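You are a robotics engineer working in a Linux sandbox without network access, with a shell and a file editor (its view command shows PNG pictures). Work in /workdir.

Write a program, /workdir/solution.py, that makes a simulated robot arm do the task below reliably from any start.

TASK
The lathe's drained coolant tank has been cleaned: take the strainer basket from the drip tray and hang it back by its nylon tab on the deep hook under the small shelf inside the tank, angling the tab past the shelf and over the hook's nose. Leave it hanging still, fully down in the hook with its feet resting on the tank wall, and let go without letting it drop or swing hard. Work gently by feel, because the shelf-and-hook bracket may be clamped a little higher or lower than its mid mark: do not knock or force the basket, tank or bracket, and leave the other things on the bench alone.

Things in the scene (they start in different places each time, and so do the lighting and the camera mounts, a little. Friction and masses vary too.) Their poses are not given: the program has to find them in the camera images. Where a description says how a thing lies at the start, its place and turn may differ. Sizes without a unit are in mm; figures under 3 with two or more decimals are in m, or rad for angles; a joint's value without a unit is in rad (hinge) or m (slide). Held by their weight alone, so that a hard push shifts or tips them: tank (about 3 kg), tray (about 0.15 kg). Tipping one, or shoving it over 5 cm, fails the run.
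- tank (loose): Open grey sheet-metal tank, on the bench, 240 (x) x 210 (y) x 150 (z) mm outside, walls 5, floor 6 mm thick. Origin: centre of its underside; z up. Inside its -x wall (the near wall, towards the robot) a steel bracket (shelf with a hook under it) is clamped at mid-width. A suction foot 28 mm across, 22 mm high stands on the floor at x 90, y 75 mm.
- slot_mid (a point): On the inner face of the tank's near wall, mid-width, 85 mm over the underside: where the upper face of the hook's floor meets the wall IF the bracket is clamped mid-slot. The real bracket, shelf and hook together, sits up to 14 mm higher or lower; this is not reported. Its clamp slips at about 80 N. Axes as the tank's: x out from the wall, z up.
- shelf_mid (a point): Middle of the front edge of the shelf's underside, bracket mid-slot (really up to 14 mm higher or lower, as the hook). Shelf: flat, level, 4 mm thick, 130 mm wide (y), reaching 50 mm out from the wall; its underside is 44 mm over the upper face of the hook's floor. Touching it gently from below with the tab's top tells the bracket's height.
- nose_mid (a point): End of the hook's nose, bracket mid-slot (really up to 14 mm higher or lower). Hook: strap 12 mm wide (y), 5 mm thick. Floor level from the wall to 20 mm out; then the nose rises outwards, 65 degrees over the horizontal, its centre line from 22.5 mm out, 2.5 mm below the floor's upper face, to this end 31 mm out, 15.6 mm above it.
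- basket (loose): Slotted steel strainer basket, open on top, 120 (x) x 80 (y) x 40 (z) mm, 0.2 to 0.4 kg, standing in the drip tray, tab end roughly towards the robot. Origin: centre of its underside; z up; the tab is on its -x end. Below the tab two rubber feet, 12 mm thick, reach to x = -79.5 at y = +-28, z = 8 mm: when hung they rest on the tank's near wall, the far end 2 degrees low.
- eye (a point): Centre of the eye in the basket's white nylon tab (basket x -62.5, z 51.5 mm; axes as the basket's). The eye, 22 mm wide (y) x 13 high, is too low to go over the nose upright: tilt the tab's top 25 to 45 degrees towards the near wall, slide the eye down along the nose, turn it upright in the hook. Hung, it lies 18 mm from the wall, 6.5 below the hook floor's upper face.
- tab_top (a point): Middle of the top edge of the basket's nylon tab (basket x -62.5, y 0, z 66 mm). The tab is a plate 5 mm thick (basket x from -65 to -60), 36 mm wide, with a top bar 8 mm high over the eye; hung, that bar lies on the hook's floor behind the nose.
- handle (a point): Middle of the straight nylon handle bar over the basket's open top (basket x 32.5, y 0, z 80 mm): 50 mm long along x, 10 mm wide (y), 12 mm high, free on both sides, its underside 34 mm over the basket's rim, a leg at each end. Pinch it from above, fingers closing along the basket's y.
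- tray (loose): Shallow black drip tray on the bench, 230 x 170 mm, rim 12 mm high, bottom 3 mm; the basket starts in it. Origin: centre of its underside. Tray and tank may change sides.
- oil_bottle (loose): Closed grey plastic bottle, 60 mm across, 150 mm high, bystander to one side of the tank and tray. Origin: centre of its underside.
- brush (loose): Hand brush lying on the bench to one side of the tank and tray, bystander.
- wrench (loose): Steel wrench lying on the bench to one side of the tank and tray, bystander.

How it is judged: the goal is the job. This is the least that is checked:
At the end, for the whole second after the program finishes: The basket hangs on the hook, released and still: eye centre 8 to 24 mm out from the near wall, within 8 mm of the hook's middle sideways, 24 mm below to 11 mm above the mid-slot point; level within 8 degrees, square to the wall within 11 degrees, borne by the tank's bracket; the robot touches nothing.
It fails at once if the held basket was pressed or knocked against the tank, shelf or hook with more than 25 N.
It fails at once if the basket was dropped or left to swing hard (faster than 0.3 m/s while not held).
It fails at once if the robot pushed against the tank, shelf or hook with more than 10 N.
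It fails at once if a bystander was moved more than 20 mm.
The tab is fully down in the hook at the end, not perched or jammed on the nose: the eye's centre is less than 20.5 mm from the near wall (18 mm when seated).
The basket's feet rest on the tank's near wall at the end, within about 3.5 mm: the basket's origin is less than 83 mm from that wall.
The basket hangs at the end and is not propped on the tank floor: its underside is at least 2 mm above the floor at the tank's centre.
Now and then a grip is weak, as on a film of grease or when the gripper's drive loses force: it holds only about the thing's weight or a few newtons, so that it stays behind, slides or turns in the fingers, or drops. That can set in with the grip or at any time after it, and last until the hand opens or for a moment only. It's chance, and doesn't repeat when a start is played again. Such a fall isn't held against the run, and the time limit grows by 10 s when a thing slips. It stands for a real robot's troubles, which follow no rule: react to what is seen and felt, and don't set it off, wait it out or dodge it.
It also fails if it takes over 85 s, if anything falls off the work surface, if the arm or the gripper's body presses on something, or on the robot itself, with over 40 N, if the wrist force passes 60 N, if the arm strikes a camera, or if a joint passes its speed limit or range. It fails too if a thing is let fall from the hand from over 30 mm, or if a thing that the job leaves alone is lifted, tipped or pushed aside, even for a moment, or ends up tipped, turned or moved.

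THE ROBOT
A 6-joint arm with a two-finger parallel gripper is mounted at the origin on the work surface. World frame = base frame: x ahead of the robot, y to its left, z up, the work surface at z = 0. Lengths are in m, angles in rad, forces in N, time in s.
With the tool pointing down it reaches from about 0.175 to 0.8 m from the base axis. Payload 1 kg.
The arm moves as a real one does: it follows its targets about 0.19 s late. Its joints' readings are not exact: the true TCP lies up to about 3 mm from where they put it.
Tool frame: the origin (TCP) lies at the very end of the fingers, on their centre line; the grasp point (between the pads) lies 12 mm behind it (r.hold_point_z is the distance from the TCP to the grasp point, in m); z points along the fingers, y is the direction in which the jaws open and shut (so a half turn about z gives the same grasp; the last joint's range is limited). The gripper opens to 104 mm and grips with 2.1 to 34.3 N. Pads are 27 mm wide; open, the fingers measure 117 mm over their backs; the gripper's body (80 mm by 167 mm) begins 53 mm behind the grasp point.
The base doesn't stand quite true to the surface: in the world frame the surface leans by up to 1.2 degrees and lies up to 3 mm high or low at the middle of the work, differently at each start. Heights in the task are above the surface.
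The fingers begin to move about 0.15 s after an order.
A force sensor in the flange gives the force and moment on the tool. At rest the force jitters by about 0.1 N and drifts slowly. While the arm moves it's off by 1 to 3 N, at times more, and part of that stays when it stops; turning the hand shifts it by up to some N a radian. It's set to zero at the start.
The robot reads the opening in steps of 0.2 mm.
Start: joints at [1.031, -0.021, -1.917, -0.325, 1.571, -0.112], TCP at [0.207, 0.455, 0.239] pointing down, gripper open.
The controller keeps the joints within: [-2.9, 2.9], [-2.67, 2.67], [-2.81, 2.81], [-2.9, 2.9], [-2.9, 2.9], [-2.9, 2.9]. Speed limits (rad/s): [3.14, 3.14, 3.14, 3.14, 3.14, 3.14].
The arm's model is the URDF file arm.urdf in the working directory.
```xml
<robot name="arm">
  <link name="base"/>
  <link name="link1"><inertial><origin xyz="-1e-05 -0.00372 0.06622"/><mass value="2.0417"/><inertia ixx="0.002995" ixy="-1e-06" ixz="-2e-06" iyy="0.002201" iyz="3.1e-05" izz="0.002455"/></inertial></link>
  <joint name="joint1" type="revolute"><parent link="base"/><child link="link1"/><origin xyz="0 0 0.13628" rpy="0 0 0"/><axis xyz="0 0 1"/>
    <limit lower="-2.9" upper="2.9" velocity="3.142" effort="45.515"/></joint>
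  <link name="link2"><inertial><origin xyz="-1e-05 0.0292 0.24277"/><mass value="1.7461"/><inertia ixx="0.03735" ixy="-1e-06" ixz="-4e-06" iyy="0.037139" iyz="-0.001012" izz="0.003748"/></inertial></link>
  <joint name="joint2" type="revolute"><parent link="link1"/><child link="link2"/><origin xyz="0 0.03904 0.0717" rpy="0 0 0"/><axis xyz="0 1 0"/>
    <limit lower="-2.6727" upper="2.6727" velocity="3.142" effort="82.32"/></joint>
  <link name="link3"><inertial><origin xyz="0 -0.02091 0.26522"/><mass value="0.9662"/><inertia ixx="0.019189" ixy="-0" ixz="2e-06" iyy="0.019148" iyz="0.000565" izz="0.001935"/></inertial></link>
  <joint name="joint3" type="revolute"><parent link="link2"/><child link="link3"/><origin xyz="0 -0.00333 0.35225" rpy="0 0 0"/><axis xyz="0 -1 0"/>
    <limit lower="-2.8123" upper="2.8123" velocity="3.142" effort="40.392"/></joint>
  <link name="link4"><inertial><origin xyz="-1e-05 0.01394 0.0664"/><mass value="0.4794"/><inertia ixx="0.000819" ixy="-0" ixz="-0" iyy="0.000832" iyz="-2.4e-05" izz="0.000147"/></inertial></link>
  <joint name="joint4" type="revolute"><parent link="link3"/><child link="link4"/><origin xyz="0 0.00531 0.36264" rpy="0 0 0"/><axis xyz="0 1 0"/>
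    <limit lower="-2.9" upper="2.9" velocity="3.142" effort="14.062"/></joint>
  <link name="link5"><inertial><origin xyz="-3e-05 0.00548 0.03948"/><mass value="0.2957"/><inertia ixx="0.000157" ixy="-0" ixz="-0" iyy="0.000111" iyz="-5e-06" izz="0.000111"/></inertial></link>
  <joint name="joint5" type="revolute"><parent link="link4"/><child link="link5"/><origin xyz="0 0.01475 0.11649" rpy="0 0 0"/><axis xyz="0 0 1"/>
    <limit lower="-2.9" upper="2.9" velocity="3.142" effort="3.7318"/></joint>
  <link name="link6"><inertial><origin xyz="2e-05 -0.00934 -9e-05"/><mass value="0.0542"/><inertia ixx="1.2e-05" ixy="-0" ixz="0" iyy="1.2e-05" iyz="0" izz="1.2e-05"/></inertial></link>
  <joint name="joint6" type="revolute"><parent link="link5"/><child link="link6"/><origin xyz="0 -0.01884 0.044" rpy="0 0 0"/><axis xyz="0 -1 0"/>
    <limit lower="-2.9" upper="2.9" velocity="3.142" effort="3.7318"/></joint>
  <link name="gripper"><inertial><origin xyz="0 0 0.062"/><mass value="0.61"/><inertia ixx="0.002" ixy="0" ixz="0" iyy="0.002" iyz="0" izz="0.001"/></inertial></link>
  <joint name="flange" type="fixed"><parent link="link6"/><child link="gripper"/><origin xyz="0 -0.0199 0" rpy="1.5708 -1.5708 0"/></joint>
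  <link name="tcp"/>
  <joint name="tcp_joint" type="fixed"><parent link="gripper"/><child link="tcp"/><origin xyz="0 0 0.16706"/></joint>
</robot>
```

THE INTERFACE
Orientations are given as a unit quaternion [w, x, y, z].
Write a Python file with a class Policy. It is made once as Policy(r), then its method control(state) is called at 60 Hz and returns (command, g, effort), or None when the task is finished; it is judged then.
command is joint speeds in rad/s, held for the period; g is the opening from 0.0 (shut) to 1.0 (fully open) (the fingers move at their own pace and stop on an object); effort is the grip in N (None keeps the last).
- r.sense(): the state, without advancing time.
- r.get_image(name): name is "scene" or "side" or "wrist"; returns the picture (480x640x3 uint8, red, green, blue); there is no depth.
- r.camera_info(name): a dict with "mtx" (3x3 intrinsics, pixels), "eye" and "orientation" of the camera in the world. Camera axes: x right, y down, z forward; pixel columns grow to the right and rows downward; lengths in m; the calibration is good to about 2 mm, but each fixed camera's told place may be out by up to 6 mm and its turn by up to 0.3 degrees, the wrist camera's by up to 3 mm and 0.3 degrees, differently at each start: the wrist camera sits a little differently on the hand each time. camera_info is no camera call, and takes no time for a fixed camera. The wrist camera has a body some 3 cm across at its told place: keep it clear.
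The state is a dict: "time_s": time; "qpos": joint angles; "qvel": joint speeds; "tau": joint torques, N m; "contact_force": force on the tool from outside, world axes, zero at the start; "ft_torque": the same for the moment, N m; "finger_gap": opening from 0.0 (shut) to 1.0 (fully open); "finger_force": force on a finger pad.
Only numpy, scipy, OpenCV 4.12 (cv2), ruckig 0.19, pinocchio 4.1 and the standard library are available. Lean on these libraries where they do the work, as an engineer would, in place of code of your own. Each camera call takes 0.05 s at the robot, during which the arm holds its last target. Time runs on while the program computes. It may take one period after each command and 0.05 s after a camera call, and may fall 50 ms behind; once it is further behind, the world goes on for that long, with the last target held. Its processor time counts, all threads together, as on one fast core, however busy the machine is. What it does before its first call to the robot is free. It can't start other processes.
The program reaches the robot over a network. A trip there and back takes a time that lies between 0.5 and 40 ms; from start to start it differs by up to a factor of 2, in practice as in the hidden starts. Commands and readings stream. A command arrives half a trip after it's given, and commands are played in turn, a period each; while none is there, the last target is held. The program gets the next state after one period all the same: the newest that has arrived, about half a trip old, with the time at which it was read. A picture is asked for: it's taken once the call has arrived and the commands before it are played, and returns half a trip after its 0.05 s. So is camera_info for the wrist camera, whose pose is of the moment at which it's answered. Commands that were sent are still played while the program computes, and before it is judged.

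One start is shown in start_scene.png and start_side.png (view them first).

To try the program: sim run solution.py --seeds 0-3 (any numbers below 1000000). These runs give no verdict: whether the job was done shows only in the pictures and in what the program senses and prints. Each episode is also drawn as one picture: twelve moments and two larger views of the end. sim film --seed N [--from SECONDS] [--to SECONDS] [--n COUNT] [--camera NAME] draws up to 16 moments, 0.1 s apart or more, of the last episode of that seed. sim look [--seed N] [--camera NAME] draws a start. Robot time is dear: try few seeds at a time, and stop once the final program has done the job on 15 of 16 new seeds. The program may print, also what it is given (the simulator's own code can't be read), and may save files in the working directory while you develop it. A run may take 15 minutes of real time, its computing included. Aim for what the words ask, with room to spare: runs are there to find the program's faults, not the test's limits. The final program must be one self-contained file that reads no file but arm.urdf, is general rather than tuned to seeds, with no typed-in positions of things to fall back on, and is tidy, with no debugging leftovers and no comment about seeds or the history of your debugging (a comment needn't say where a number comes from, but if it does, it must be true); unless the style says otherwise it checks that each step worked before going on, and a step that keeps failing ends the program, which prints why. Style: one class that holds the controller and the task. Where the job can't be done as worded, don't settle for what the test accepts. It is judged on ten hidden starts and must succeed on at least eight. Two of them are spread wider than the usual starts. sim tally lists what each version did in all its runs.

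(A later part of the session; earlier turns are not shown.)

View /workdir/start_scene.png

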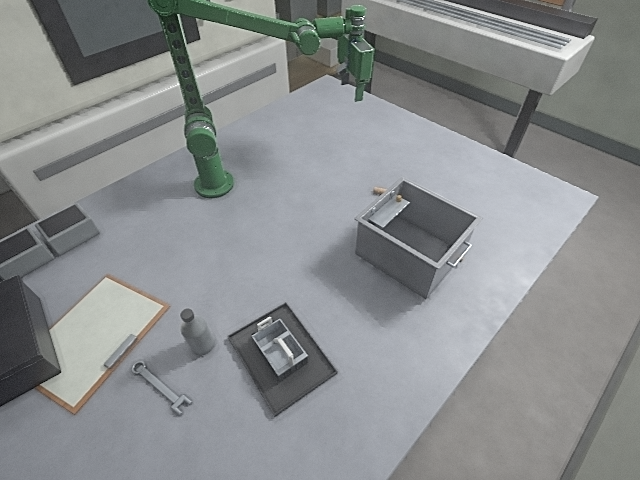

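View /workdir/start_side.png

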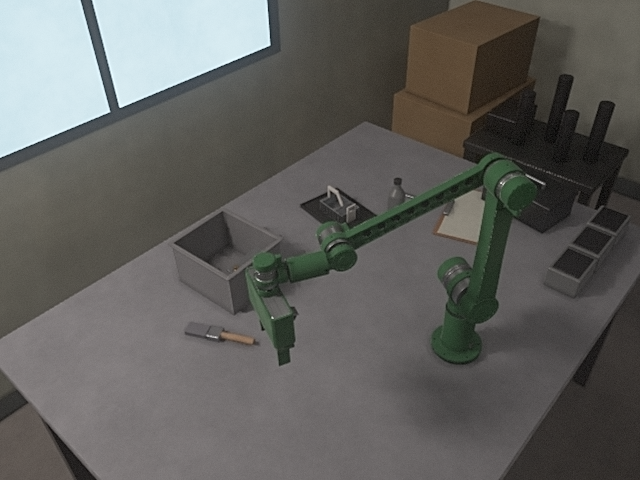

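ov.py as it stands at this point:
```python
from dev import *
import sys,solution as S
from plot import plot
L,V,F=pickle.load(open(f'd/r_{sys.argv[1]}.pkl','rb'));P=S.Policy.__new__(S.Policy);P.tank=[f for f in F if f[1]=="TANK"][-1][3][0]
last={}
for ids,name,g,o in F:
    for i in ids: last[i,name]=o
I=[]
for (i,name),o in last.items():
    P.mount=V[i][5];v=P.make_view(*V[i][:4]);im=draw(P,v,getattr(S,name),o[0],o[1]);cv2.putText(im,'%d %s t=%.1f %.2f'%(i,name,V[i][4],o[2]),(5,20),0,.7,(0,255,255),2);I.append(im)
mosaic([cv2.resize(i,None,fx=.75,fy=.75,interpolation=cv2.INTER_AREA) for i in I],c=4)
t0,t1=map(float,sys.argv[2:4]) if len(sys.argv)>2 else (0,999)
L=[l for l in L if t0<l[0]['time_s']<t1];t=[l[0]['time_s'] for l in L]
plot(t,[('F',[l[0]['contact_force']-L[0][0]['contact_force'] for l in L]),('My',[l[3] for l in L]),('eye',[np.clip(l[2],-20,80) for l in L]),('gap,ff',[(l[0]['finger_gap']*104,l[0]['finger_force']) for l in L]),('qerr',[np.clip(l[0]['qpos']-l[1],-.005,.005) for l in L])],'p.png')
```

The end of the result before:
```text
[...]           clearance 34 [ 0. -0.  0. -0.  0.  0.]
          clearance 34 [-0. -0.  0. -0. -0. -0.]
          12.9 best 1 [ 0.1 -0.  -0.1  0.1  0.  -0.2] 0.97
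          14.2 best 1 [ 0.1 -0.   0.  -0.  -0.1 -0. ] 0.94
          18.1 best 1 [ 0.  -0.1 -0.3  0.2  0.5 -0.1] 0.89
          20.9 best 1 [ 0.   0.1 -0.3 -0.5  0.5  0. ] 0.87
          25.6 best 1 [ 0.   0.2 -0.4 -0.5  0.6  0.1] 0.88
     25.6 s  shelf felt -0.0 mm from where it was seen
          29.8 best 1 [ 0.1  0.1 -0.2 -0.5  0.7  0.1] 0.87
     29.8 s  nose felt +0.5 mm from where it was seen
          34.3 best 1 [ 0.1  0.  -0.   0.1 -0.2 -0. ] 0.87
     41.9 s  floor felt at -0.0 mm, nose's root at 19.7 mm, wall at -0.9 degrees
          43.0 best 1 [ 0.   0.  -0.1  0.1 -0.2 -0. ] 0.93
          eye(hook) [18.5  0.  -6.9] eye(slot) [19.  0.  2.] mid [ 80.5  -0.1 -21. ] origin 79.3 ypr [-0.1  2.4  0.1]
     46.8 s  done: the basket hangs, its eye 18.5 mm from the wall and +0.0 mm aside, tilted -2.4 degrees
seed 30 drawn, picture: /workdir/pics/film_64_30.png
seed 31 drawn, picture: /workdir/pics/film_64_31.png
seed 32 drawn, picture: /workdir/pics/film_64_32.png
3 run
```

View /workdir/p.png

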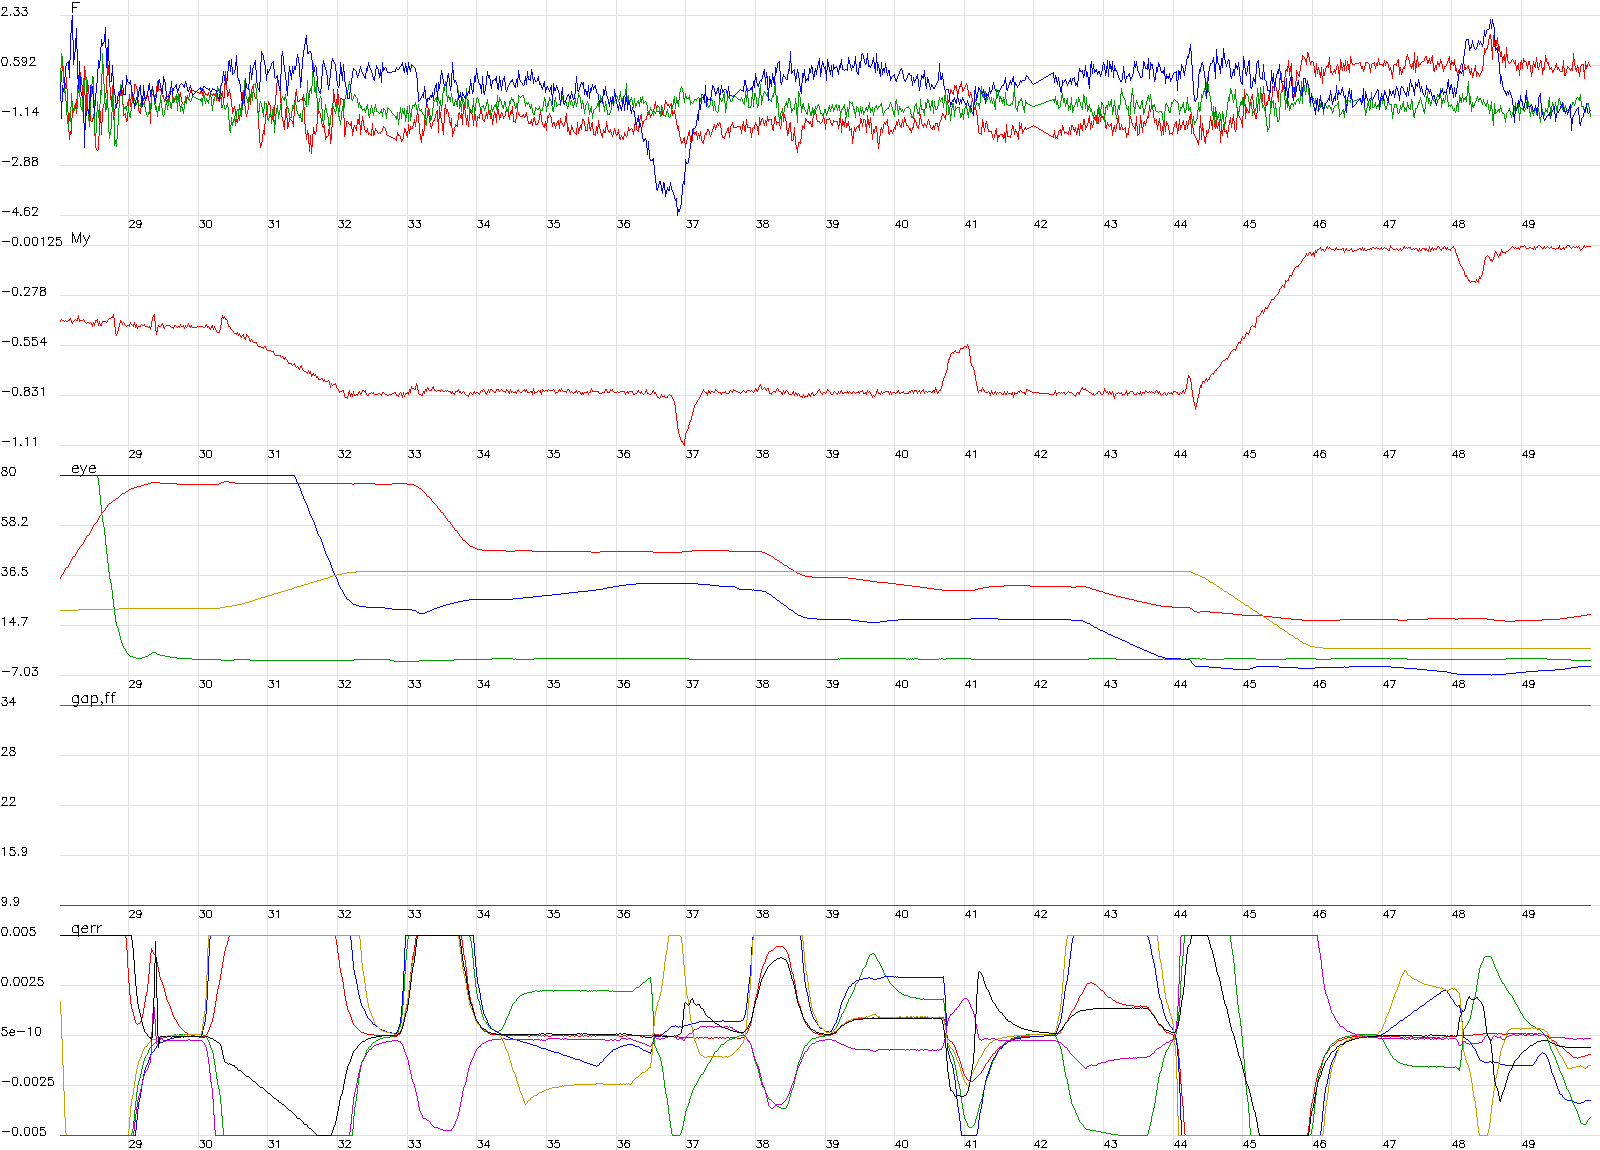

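```bash
cd /workdir; python ov.py 83670 41 47; sim film --seed 30 --from 43.4 --to 45.6 --n 12 --camera wrist
```

View /workdir/p.png

```bash
cd /workdir; sim run solution.py --seeds 2000-2007
```

```text
picture: /workdir/pics/part_0_30.png
```

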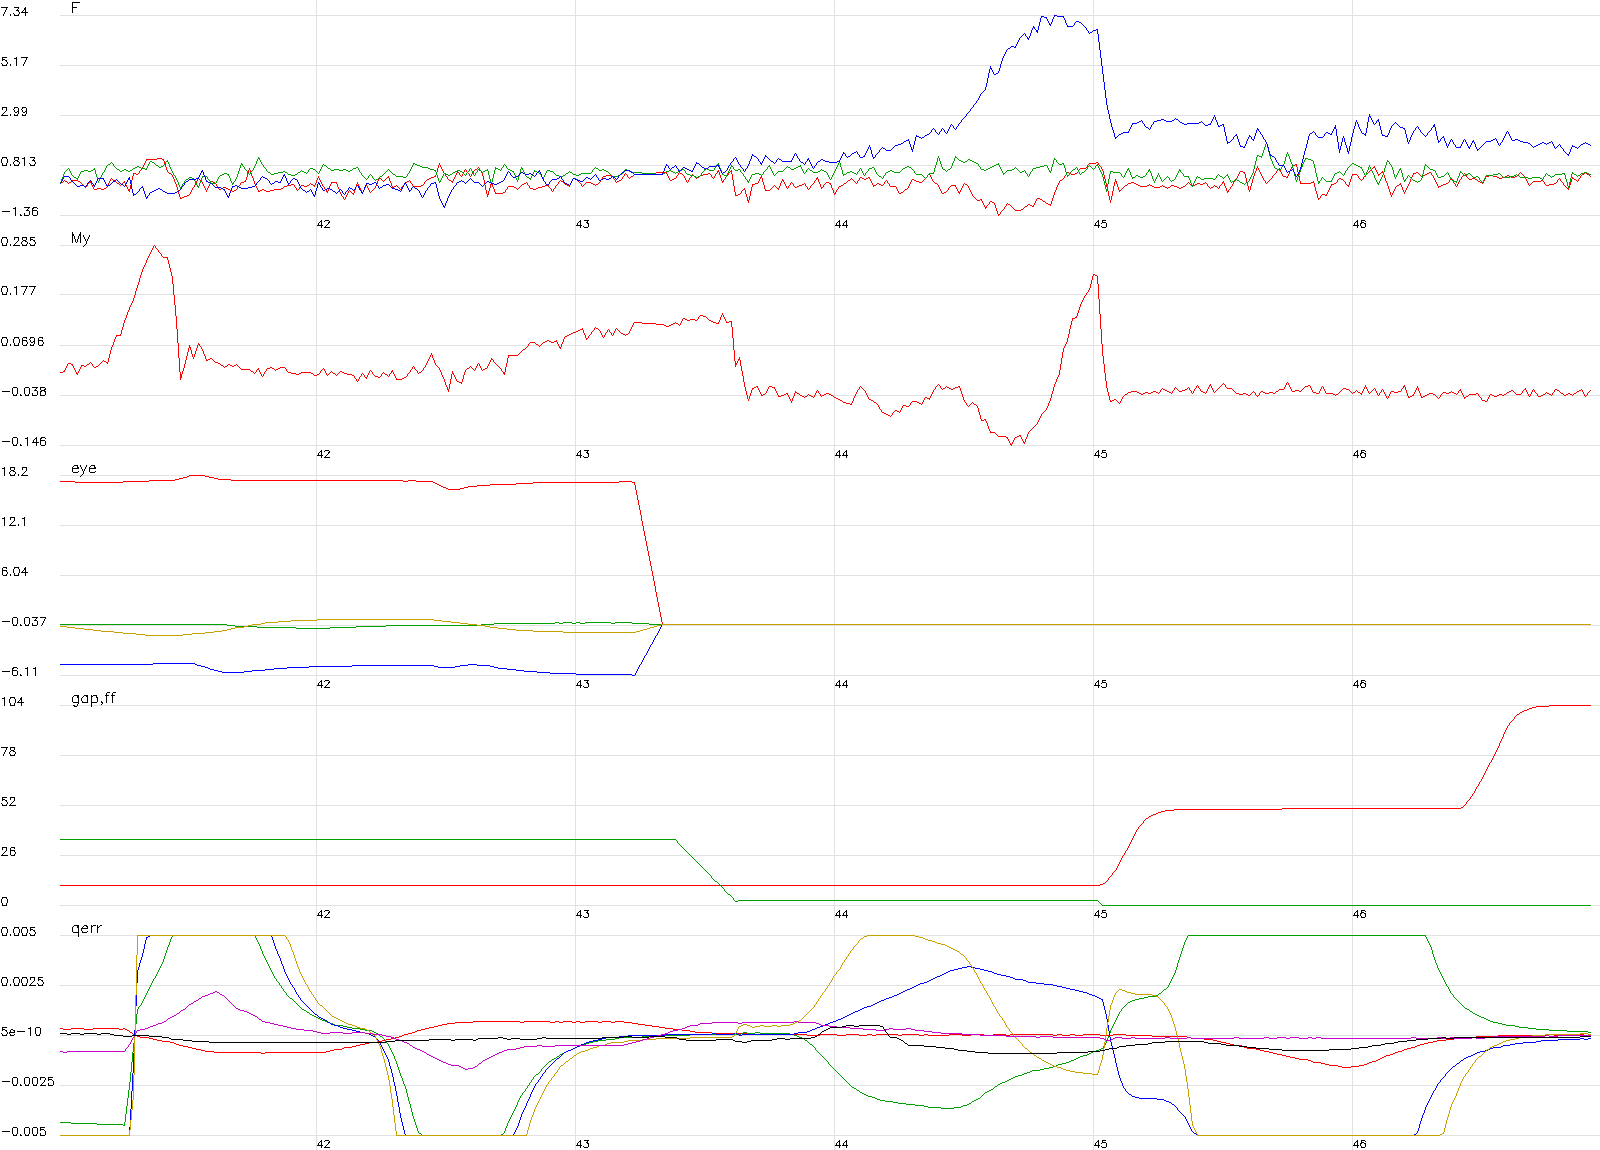

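```text
seed 2000: ran (48.67 s, 0.56 s of it while the program computed)
  peaks (forces smoothed over 0.04 s; joint_speed as a share of its limit): {'wrist_N': 6.5, 'joint_speed': 0.33}
  printed:
      5.2 s  tank at [ 0.61  -0.226], bracket +1.6 mm by sight
     26.5 s  shelf felt -0.1 mm from where it was seen
     30.7 s  nose felt +0.8 mm from where it was seen
     42.5 s  floor felt at -0.1 mm, nose's root at 19.1 mm, wall at -0.9 degrees
     47.3 s  done: the basket hangs, its eye 18.2 mm from the wall and +0.0 mm aside, tilted -2.4 degrees
seed 2001: ran (48.95 s, 0.51 s of it while the program computed)
  peaks (forces smoothed over 0.04 s; joint_speed as a share of its limit): {'wrist_N': 6.93, 'joint_speed': 0.34}
  printed:
      5.3 s  tank at [ 0.517 -0.223], bracket +1.7 mm by sight
     26.6 s  shelf felt +1.0 mm from where it was seen
     30.9 s  nose felt +0.3 mm from where it was seen
     42.9 s  floor felt at -0.1 mm, nose's root at 19.4 mm, wall at -0.7 degrees
     47.6 s  done: the basket hangs, its eye 18.5 mm from the wall and -0.5 mm aside, tilted -2.1 degrees
seed 2002: ran (48.55 s, 0.52 s of it while the program computed)
  peaks (forces smoothed over 0.04 s; joint_speed as a share of its limit): {'wrist_N': 5.9, 'joint_speed': 0.32}
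  printed:
      5.1 s  tank at [ 0.658 -0.251], bracket +10.4 mm by sight
     26.2 s  shelf felt +1.8 mm from where it was seen
     30.5 s  nose felt +0.2 mm from where it was seen
     42.5 s  floor felt at -0.1 mm, nose's root at 19.8 mm, wall at -0.7 degrees
     47.2 s  done: the basket hangs, its eye 18.6 mm from the wall and +0.1 mm aside, tilted -2.2 degrees
seed 2003: ran (50.16 s, 0.92 s of it while the program computed)
  peaks (forces smoothed over 0.04 s; joint_speed as a share of its limit): {'wrist_N': 7.32, 'joint_speed': 0.32}
  printed:
      5.5 s  tank at [ 0.654 -0.215], bracket -12.2 mm by sight
     27.5 s  shelf felt +1.2 mm from where it was seen
     31.7 s  nose felt +0.5 mm from where it was seen
     44.0 s  floor felt at -0.2 mm, nose's root at 19.3 mm, wall at -1.2 degrees
     48.8 s  done: the basket hangs, its eye 18.3 mm from the wall and +0.2 mm aside, tilted -2.1 degrees
seed 2004: ran (49.21 s, 0.64 s of it while the program computed)
  peaks (forces smoothed over 0.04 s; joint_speed as a share of its limit): {'wrist_N': 6.33, 'joint_speed': 0.32}
  printed:
      5.5 s  tank at [ 0.544 -0.217], bracket -2.4 mm by sight
     26.2 s  shelf felt -0.0 mm from where it was seen
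     30.4 s  nose felt +0.9 mm from where it was seen
     42.5 s  floor felt at -0.1 mm, nose's root at 19.1 mm, wall at -0.9 degrees
     47.9 s  done: the basket hangs, its eye 18.2 mm from the wall and +0.0 mm aside, tilted -2.3 degrees
seed 2005: ran (59.18 s, 0.69 s of it while the program computed)
  peaks (forces smoothed over 0.04 s; joint_speed as a share of its limit): {'wrist_N': 6.22, 'joint_speed': 0.32}
  printed:
      5.0 s  tank at [0.605 0.202], bracket +5.6 mm by sight
     14.2 s  attempt 1 failed: the basket slipped in the fingers (11 mm, 0 degrees)
     36.6 s  shelf felt +0.7 mm from where it was seen
     41.0 s  nose felt +0.0 mm from where it was seen
     53.0 s  floor felt at -0.2 mm, nose's root at 19.7 mm, wall at -0.8 degrees
     57.8 s  done: the basket hangs, its eye 18.8 mm from the wall and -0.1 mm aside, tilted -2.2 degrees
seed 2006: ran (48.59 s, 0.52 s of it while the program computed)
  peaks (forces smoothed over 0.04 s; joint_speed as a share of its limit): {'wrist_N': 6.4, 'joint_speed': 0.32}
  printed:
      5.0 s  tank at [0.611 0.179], bracket +12.2 mm by sight
     26.1 s  shelf felt +1.1 mm from where it was seen
     30.3 s  nose felt +0.4 mm from where it was seen
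     42.4 s  floor felt at -0.1 mm, nose's root at 19.6 mm, wall at -1.0 degrees
     47.2 s  done: the basket hangs, its eye 18.5 mm from the wall and +0.4 mm aside, tilted -2.5 degrees
seed 2007: ran (49.29 s, 0.56 s of it while the program computed)
  peaks (forces smoothed over 0.04 s; joint_speed as a share of its limit): {'wrist_N': 5.76, 'joint_speed': 0.32}
  printed:
      5.9 s  tank at [ 0.564 -0.267], bracket +7.5 mm by sight
     26.8 s  shelf felt +0.4 mm from where it was seen
     31.1 s  nose felt +0.2 mm from where it was seen
     43.1 s  floor felt at -0.1 mm, nose's root at 19.4 mm, wall at -0.9 degrees
     48.0 s  done: the basket hangs, its eye 18.3 mm from the wall and -0.6 mm aside, tilted -2.4 degrees
seed 2000 drawn, picture: /workdir/pics/film_72_2000.png
seed 2001 drawn, picture: /workdir/pics/film_72_2001.png
seed 2002 drawn, picture: /workdir/pics/film_72_2002.png
seed 2003 drawn, picture: /workdir/pics/film_72_2003.png
seed 2004 drawn, picture: /workdir/pics/film_72_2004.png
seed 2005 drawn, picture: /workdir/pics/film_72_2005.png
seed 2006 drawn, picture: /workdir/pics/film_72_2006.png
seed 2007 drawn, picture: /workdir/pics/film_72_2007.png
8 run
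```

```bash
cd /workdir; sim run solution.py --seeds 2008-2015 | grep -v "felt\|printed\|drawn"; python - <<'E'
import cv2,glob,numpy as np
I=[]
for s in range(2000,2016):
    im=cv2.imread(glob.glob(f'pics/film_*_{s}.png')[0])[675:,:600];im=cv2.resize(im,None,fx=.75,fy=.75,interpolation=cv2.INTER_AREA);cv2.putText(im,str(s),(380,20),0,.7,(0,255,255),2);I.append(im)
cv2.imwrite('m.png',np.vstack([np.hstack(I[i:i+4]) for i in range(0,16,4)]))
E
```

View /workdir/m.png

```text
seed 2008: ran (51.68 s, 0.63 s of it while the program computed)
  peaks (forces smoothed over 0.04 s; joint_speed as a share of its limit): {'wrist_N': 7.0, 'joint_speed': 0.32}
      5.0 s  tank at [ 0.516 -0.183], bracket -0.1 mm by sight
     50.1 s  done: the basket hangs, its eye 19.1 mm from the wall and +0.9 mm aside, tilted -1.7 degrees
seed 2009: ran (59.03 s, 0.88 s of it while the program computed)
  peaks (forces smoothed over 0.04 s; joint_speed as a share of its limit): {'wrist_N': 6.24, 'joint_speed': 0.32}
      5.0 s  tank at [0.522 0.275], bracket +8.9 mm by sight
     14.2 s  attempt 1 failed: the basket slipped in the fingers (12 mm, 0 degrees)
     57.7 s  done: the basket hangs, its eye 18.3 mm from the wall and +0.1 mm aside, tilted -2.2 degrees
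seed 2010: ran (59.86 s, 0.49 s of it while the program computed)
  peaks (forces smoothed over 0.04 s; joint_speed as a share of its limit): {'wrist_N': 6.03, 'joint_speed': 0.32}
      4.5 s  tank at [0.504 0.223], bracket -2.1 mm by sight
     14.1 s  attempt 1 failed: the basket slipped in the fingers (6 mm, 7 degrees)
     58.5 s  done: the basket hangs, its eye 18.4 mm from the wall and +0.4 mm aside, tilted -2.2 degrees
seed 2011: ran (60.37 s, 0.53 s of it while the program computed)
  peaks (forces smoothed over 0.04 s; joint_speed as a share of its limit): {'wrist_N': 5.51, 'joint_speed': 0.32}
      5.7 s  tank at [ 0.536 -0.104], bracket -9.8 mm by sight
     14.5 s  attempt 1 failed: the basket slipped in the fingers (6 mm, 7 degrees)
     59.0 s  done: the basket hangs, its eye 18.7 mm from the wall and -0.3 mm aside, tilted -2.5 degrees
seed 2012: ran (48.37 s, 0.52 s of it while the program computed)
  peaks (forces smoothed over 0.04 s; joint_speed as a share of its limit): {'wrist_N': 7.0, 'joint_speed': 0.34}
      4.5 s  tank at [0.631 0.183], bracket +1.4 mm by sight
     47.0 s  done: the basket hangs, its eye 18.4 mm from the wall and +0.3 mm aside, tilted -2.3 degrees
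seed 2013: ran (48.99 s, 0.58 s of it while the program computed)
  peaks (forces smoothed over 0.04 s; joint_speed as a share of its limit): {'wrist_N': 6.1, 'joint_speed': 0.33}
      5.4 s  tank at [ 0.526 -0.248], bracket -8.0 mm by sight
     47.7 s  done: the basket hangs, its eye 18.6 mm from the wall and -0.7 mm aside, tilted -2.5 degrees
seed 2014: ran (51.04 s, 1.49 s of it while the program computed)
  peaks (forces smoothed over 0.04 s; joint_speed as a share of its limit): {'wrist_N': 6.47, 'joint_speed': 0.31}
      4.7 s  tank at [0.628 0.216], bracket +2.3 mm by sight
     43.8 s  attempt 1 failed: the basket slipped in the fingers (13 mm, 7 degrees)
     49.7 s  done: the basket hangs, its eye 18.2 mm from the wall and +0.2 mm aside, tilted -1.6 degrees
seed 2015: ran (47.9 s, 0.86 s of it while the program computed)
  peaks (forces smoothed over 0.04 s; joint_speed as a share of its limit): {'wrist_N': 7.13, 'joint_speed': 0.33}
      4.8 s  tank at [ 0.579 -0.116], bracket -4.0 mm by sight
     46.6 s  done: the basket hangs, its eye 18.4 mm from the wall and -0.3 mm aside, tilted -2.0 degrees
8 run
```

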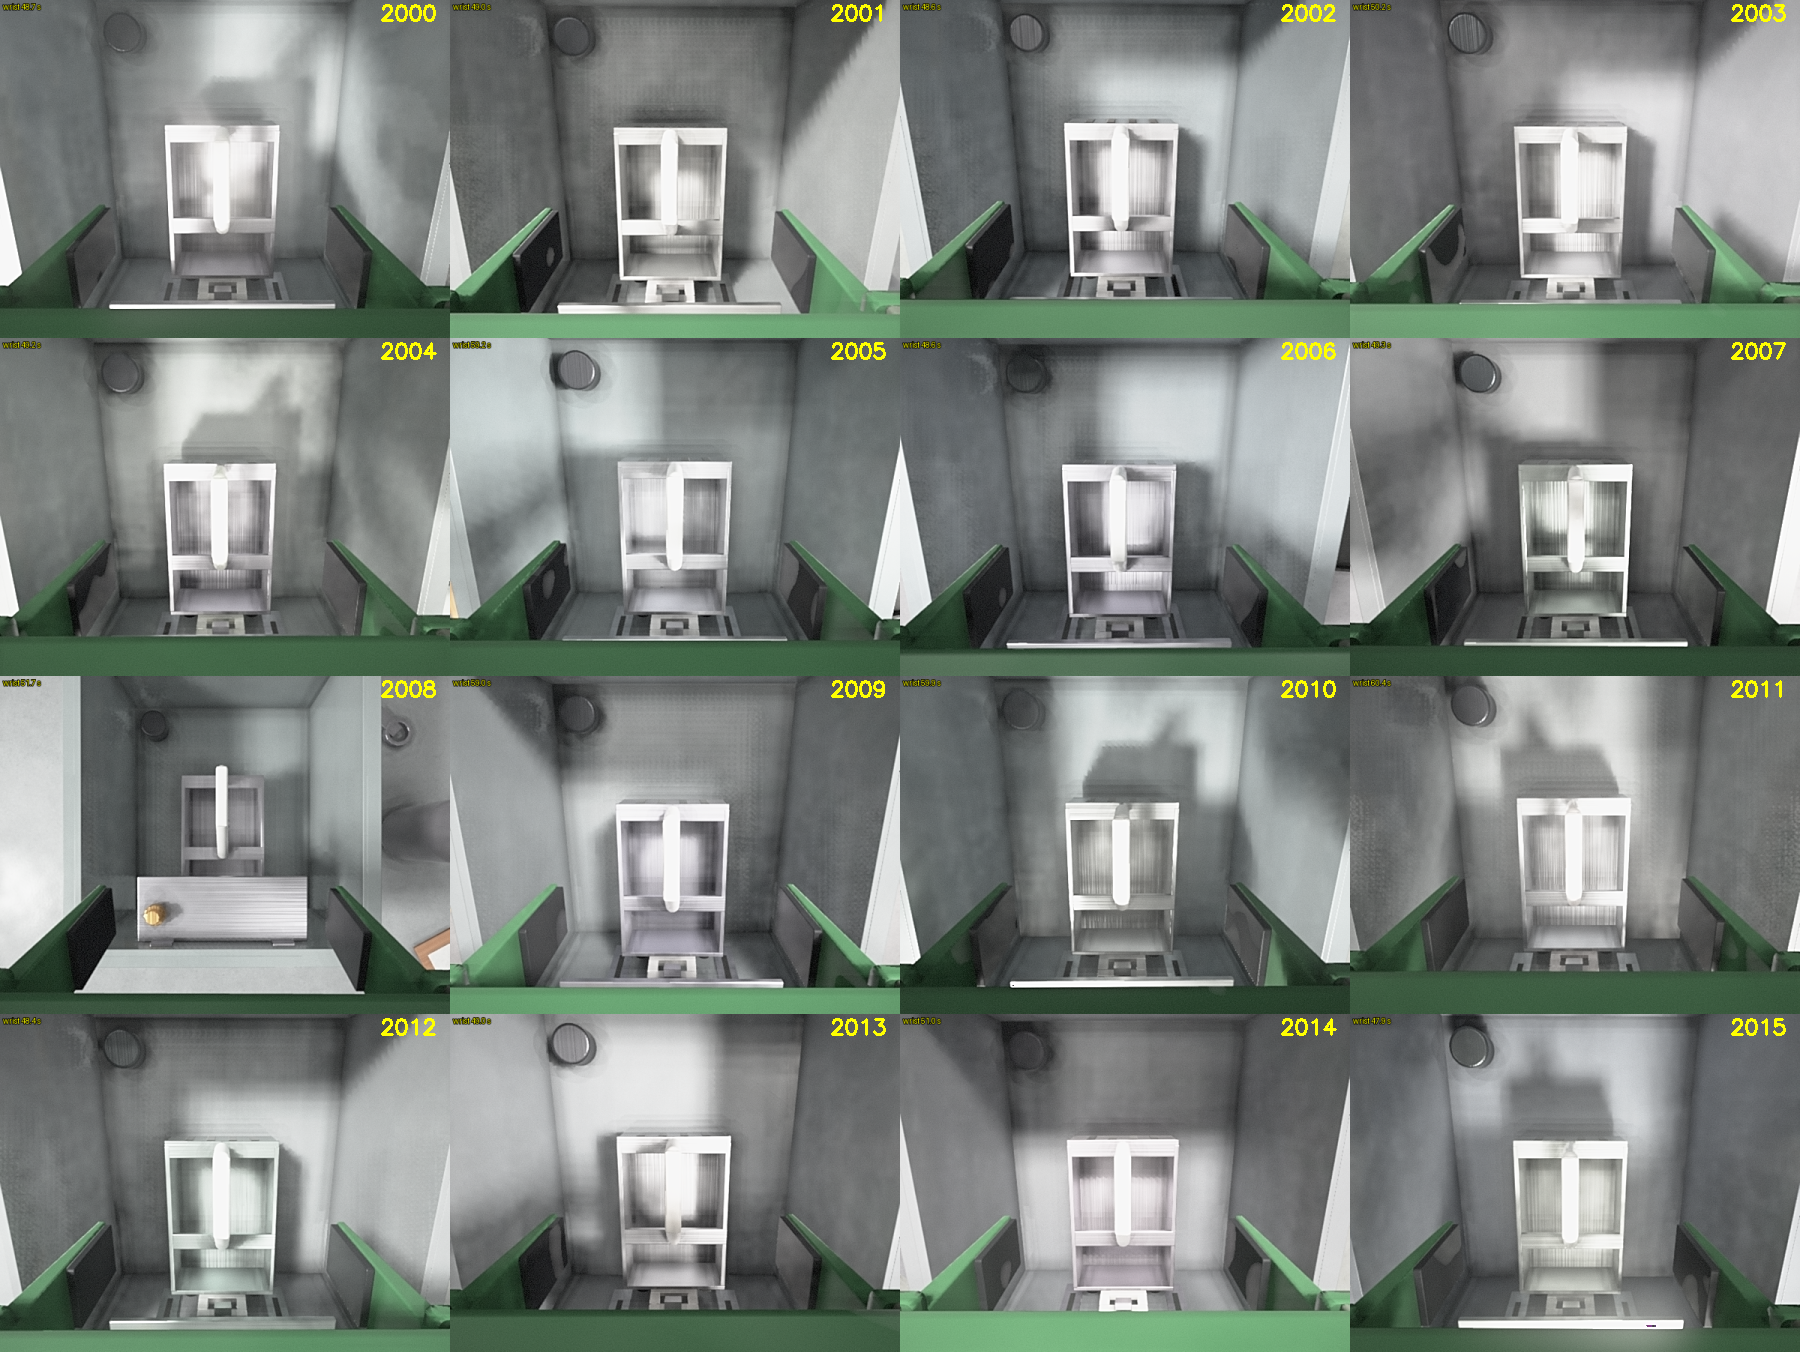

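```bash
cd /workdir; sim film --seed 2014 --from 40.5 --to 48 --n 16 --camera wrist; sim tally | tail -30; sed -n '/def let_go/,/-- vision/p' solution.py
```

```text
picture: /workdir/pics/part_1_2014.png
versions 1-12: 20 runs
version 13, trial_14.py: 1 runs, on seeds 14; peak wrist force 6 N, highest fall 31 mm, largest shift of a thing to be left alone 0 mm
version 14, trial_15.py: 1 runs, on seeds 15; peak wrist force 7 N, highest fall 24 mm, largest shift of a thing to be left alone 9 mm
version 15, trial_16.py: 1 runs, on seeds 16; peak wrist force 6 N, highest fall 153 mm, largest shift of a thing to be left alone 5 mm
version 16, trial_17.py: 1 runs, on seeds 17; peak wrist force 4 N, highest fall 56 mm, largest shift of a thing to be left alone 0 mm
version 17, trial_18.py: 1 runs, on seeds 18; peak wrist force 3 N, highest fall 129 mm, largest shift of a thing to be left alone 0 mm
version 18, probe0.py: 32 runs, on seeds 100-131; peak wrist force 0 N, highest fall 0 mm, largest shift of a thing to be left alone 0 mm
version 19, trial_18.py: 1 runs, on seeds 18; peak wrist force 3 N, highest fall 156 mm, largest shift of a thing to be left alone 0 mm
version 20, trial_13.py: 1 runs, on seeds 13; peak wrist force 7 N, highest fall 81 mm, largest shift of a thing to be left alone 0 mm
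version 21, trial_19.py: 1 runs, on seeds 19; peak wrist force 7 N, highest fall 0 mm, largest shift of a thing to be left alone 0 mm
version 22, trial_20.py: 1 runs, on seeds 20; peak wrist force 7 N, highest fall 0 mm, largest shift of a thing to be left alone 0 mm
version 23, trial.py: 3 runs, on seeds 30-32; peak wrist force 7 N, highest fall 0 mm, largest shift of a thing to be left alone 0 mm
version 24, solution.py as it stands: 16 runs, on seeds 2000-2015; peak wrist force 7 N, highest fall 0 mm, largest shift of a thing to be left alone 0 mm
    def let_go(self):
        """Eases the grip and slides the pads down to settle the basket, then opens the hand and draws it back."""
        if self.held is not None:
            self.basket, self.held = self.basket_now(), None
            yield from self.squeeze(LIGHT_GRIP)
            yield from self.move(pose(-5 * MM * Z) @ self.fk(self.q), 0.008, limit=PRESS)
        self.gap = 50 * MM
        yield from self.wait(1.5, lambda: self.jaws() > 45 * MM)
        yield from self.move(self.reachable(self.fk(self.q) @ pose([0, 0, -0.06])), 0.1)
        self.gap = OPENING
        yield from self.wait(1.0, lambda: self.jaws() > 100 * MM)

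    # ------------------------------------------------------------------ where things are

    def jaws(self):
        return self.state["finger_gap"] * OPENING

    def basket_now(self):
        return self.basket if self.held is None else self.hand() @ self.held

    def in_hook(self, point):
        """A point of the basket in the hook's frame."""
        return apply(np.linalg.inv(self.hook) @ self.basket_now(), point)

    def tilt(self):
        return np.arcsin((np.linalg.inv(self.hook) @ self.basket_now())[2, 0])

    def placed(self, point, out, up, tilt):
        """World pose of the tilted basket with one of its points at a place in the hook's frame."""
        return self.hook @ pose([out, 0, up], tilt=tilt) @ pose(-point)

    def in_tank(self, T):
        """Whether a pose lies in or over the tank."""
        x, y, _ = apply(np.linalg.inv(self.tank), T[:3, 3])
        return abs(x) < 0.115 and abs(y) < 0.1

    def is_threaded(self):
        """Whether the tab's top bar lies behind the nose."""
        out, side, up = self.in_hook(BAR)
        behind = 0 < out < min(NOSE_ROOT + max(up, 0) / np.tan(NOSE_SLOPE), 28 * MM)
        return behind and abs(side) < 8 * MM and -6 * MM < up < 19 * MM

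    def is_hung(self):
        """Hung, the middle of the rim lies 80 mm from the wall and 20 mm below the hook's floor."""
        out, _, up = self.in_hook(MIDDLE)
        square = abs(yaw_of(np.linalg.inv(self.hook) @ self.basket)) < 5 * DEG
        return (self.is_threaded() and square and 77 * MM < out < 82 * MM and -24 * MM < up < -16 * MM
                and -5 * DEG < self.tilt() < 1.5 * DEG)

    def see_held(self, pitch_spread=0.3):
        """Measures the basket in the hand, where it may have turned or slid between the pads. Returns the picture."""
        view = yield from self.look()
        self.check_jaws()
        before = self.hand() @ self.held
        spread = [0.01, 0.004, 0.01, 0.02, pitch_spread, 0.02]
        pinch = apply(np.linalg.inv(self.held), PINCH)
        guesses = [before @ pose(pinch - drop * Z, tilt=turn * DEG) @ pose(-pinch)
                   for turn in (0, -8, 8, -16, 16, -25, 25, -35, 35) for drop in (0, 0.008, 0.016)]
        basket, share = self.best_fit(view, guesses, spread)
        if share < 0.4:
            raise RuntimeError("the basket is not seen in the hand")
        self.held = np.linalg.inv(self.hand()) @ basket
        return view

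    def check_grip(self):
        """Fails if the basket has moved in the fingers, as its far rim shows most clearly. Returns the picture."""
        before = self.held
        view = yield from self.see_held()
        shift = np.linalg.norm(apply(self.held, FAR_RIM) - apply(before, FAR_RIM))
        turn = np.linalg.norm(unstep(np.linalg.inv(before) @ self.held)[3:])
        if shift > 3 * MM or turn > 5 * DEG:
            raise RuntimeError(f"the basket slipped in the fingers ({shift / MM:.0f} mm, {turn / DEG:.0f} degrees)")
        if shift < 1 * MM:
            self.held = before
        return view

    def check_jaws(self):
        if self.held is not None and self.jaws() < 5 * MM:
            raise RuntimeError("the basket fell out of the fingers")

    # ------------------------------------------------------------------ motion

    def fk(self, q):
        pin.framesForwardKinematics(self.model, self.data, np.asarray(q))
        return self.data.oMf[self.tcp].homogeneous.copy()

    def hand(self):
        return self.fk(self.state["qpos"])

    def ik(self, T, q):
        """Joints near q that put the TCP at a pose, or None."""
        for _ in range(60):
            error = pin.log6(pin.SE3(np.linalg.inv(self.fk(q)) @ T)).vector
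            if np.abs(error).max() < 1e-6:
                elbow_bent = q[2] < -0.25
                return q if elbow_bent and (np.abs(q) < self.model.upperPositionLimit - 0.05).all() else None
            J = pin.computeFrameJacobian(self.model, self.data, q, self.tcp)
            dq = np.linalg.solve(J.T @ J + 1e-6 * np.eye(6), J.T @ error)
            q = q + dq * min(1.0, 0.3 / np.abs(dq).max())
        return None

    def reachable(self, T):
        """The pose, with the hand leaning back towards the robot as far as its reach demands."""
        for lean in range(0, 31, 3):
            leaning = T @ pose(tilt=-lean * DEG)
            if self.ik(leaning, self.q) is not None:
                return leaning
        raise RuntimeError(f"{np.round(T[:3, 3], 3)} is out of reach")

    def overview(self, T, height):
        """Hand pose from which the camera looks straight down on a place."""
        return self.reachable(T @ pose([-0.035, 0, height], tilt=15 * DEG) @ DOWN)

    @staticmethod
    def profile(goal, speed, ramp):
        """Jerk-limited course from zero to a goal, one value per period."""
        n = len(goal)
        plan, course = ruckig.InputParameter(n), ruckig.Trajectory(n)
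        plan.current_position, plan.target_position = [0.0] * n, list(goal)
        plan.max_velocity, plan.max_acceleration, plan.max_jerk = ([speed / ramp ** k] * n for k in range(3))
        plan.synchronization = ruckig.Synchronization.Phase
        ruckig.Ruckig(n).calculate(plan, course)
        for t in np.arange(DT, course.duration + DT, DT):
            yield np.array(course.at_time(min(t, course.duration))[0])

    @staticmethod
    def length(way):
        """Length of a shift and turn, the turn counted at a radius about the basket's size."""
        return max(np.linalg.norm(way[:3]), 0.07 * np.linalg.norm(way[3:]), 1e-6)

    def wait(self, seconds, until=lambda: False):
        for _ in range(round(seconds / DT)):
            if until():
                return
            yield self.q

    def squeeze(self, effort):
        """Changes the grip force gradually."""
        for value in np.linspace(self.effort, effort, 15):
            self.effort = value
            yield self.q
        yield from self.wait(0.2)

    def settle(self):
        """Waits until the joints have stopped."""
        yield from self.wait(0.25)
        yield from self.wait(1.0, lambda: np.ptp(np.array(self.history)[-9:, 4:], axis=0).max() < 3e-4)

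    def travel(self, T):
        """Moves the empty hand to a pose, keeping it over the top of the tank while it goes sideways."""
        here = self.fk(self.q)
        clear = self.tank[2, 3] + 0.21 if self.tank is not None else 0.21
        sideways = np.linalg.norm(T[:2, 3] - here[:2, 3]) > 0.02
        stops = [pose((clear - P[2, 3]) * Z) @ P for P in (here, T) if sideways and P[2, 3] < clear - 0.01]
        for stop in stops + [T]:
            start, goal = self.q, self.ik(self.reachable(stop), self.q)
            for offset in self.profile(goal - start, 1.0, 0.25):
                yield start + offset

    def move(self, T, speed, pivot=np.zeros(3), limit=None):
        """Moves the hand to a pose, a point of the tool frame going straight.

        With a limit on moment and force, it stops at a contact, notes the hand's pose there and returns True.
        """
        start = self.fk(self.q) @ pose(pivot)
        way = unstep(np.linalg.inv(start) @ T @ pose(pivot))
        length = self.length(way)
        course = [s[0] / length for s in self.profile([length], speed, min(0.1 + speed, 0.25))]
        guarded = limit is not None
        first = np.array(self.history)[-8:].mean(0)
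        for s in course + [1.0] * (12 if guarded else 0):
            self.check_jaws()
            if guarded and (self.loaded(np.array(self.history)[:10].mean(0), limit) or self.loaded(first, 2 * limit)):
                joints = self.history[-3][4:]
                for q in np.linspace(self.q, joints, 4)[1:]:
                    yield q
                self.contact_pose = self.fk(joints)
                return True
            q = self.ik(start @ step(way * s) @ pose(-pivot), self.q)
            if q is None:
                raise RuntimeError("the path leaves the arm's reach")
            yield q
        return False

    def loaded(self, earlier, limit):
        """Whether moment or force differ from an earlier reading by more than the hand's turning explains."""
        change = np.array(self.history)[-3:].mean(0) - earlier
        turn = np.linalg.norm(unstep(np.linalg.inv(self.fk(earlier[4:])) @ self.hand())[3:])
        return abs(change[0]) > limit[0] + 1.2 * turn or np.linalg.norm(change[1:4]) > limit[1] + 12 * turn

    def carry(self, basket, speed, point=np.zeros(3), limit=None):
        """Moves the held basket to a pose, one of its points going straight."""
        return (yield from self.move(basket @ np.linalg.inv(self.held), speed, apply(self.held, point), limit))

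    def approach(self, point, out, up, tilt, speed=0.025):
        """Brings a point of the basket to a place in the hook's frame, where no contact is expected."""
        if (yield from self.carry(self.placed(point, out, up, tilt), speed, point, BUMP)):
            raise RuntimeError(f"unexpected contact with the eye at {np.round(self.in_hook(EYE) / MM)} mm")

    def feel(self, point, out, up, tilt, what):
        """Creeps towards a place until the basket touches, and backs off a little.

        Returns the basket's pose at the touch, in the hook's frame.
        """
        yield from self.wait(0.2)
        start, goal = self.basket_now(), self.placed(point, out, up, tilt)
        if not (yield from self.carry(goal, FEEL_SPEED, point, FEEL)):
            raise RuntimeError(f"{what} was not felt")
        touch = self.contact_pose @ self.held
        way = unstep(np.linalg.inv(start @ pose(point)) @ goal @ pose(point))
        back = step(-way * BACK_OFF / self.length(way))
        yield from self.carry(touch @ pose(point) @ back @ pose(-point), 0.02, point)
        yield from self.wait(0.5)
        return np.linalg.inv(self.hook) @ touch

    # ------------------------------------------------------------------ vision
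```

View /workdir/pics/part_1_2014.png

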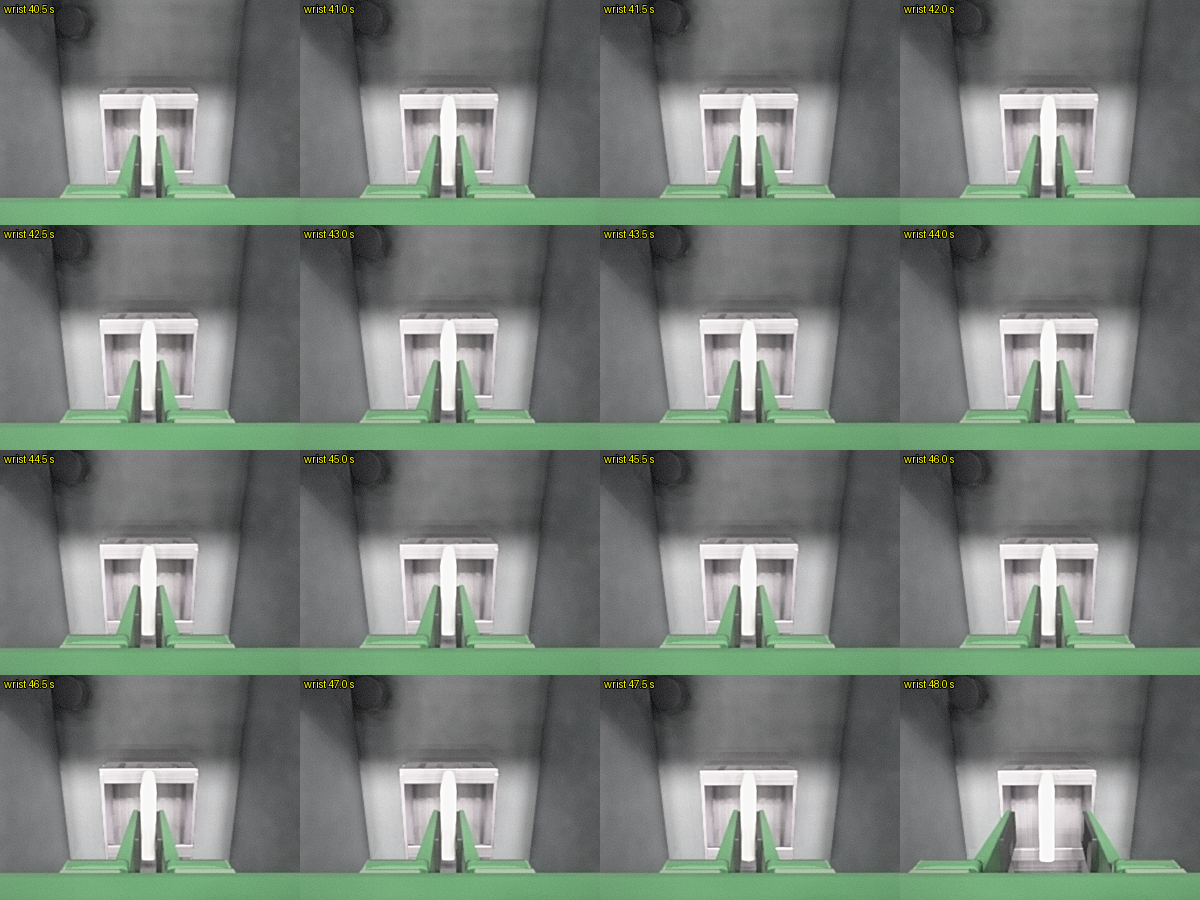

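```bash
cd /workdir; rm -rf d __pycache__ trial*.py probe?.py a.py dev.py ed.py ov.py plot.py rect.py *.txt *.sh m*.png p.png; ls; sim tally | tail -1
```

```text
arm.urdf
pics
solution.py
start_scene.png
start_side.png
version 24, solution.py as it stands: 16 runs, on seeds 2000-2015; peak wrist force 7 N, highest fall 0 mm, largest shift of a thing to be left alone 0 mm
```

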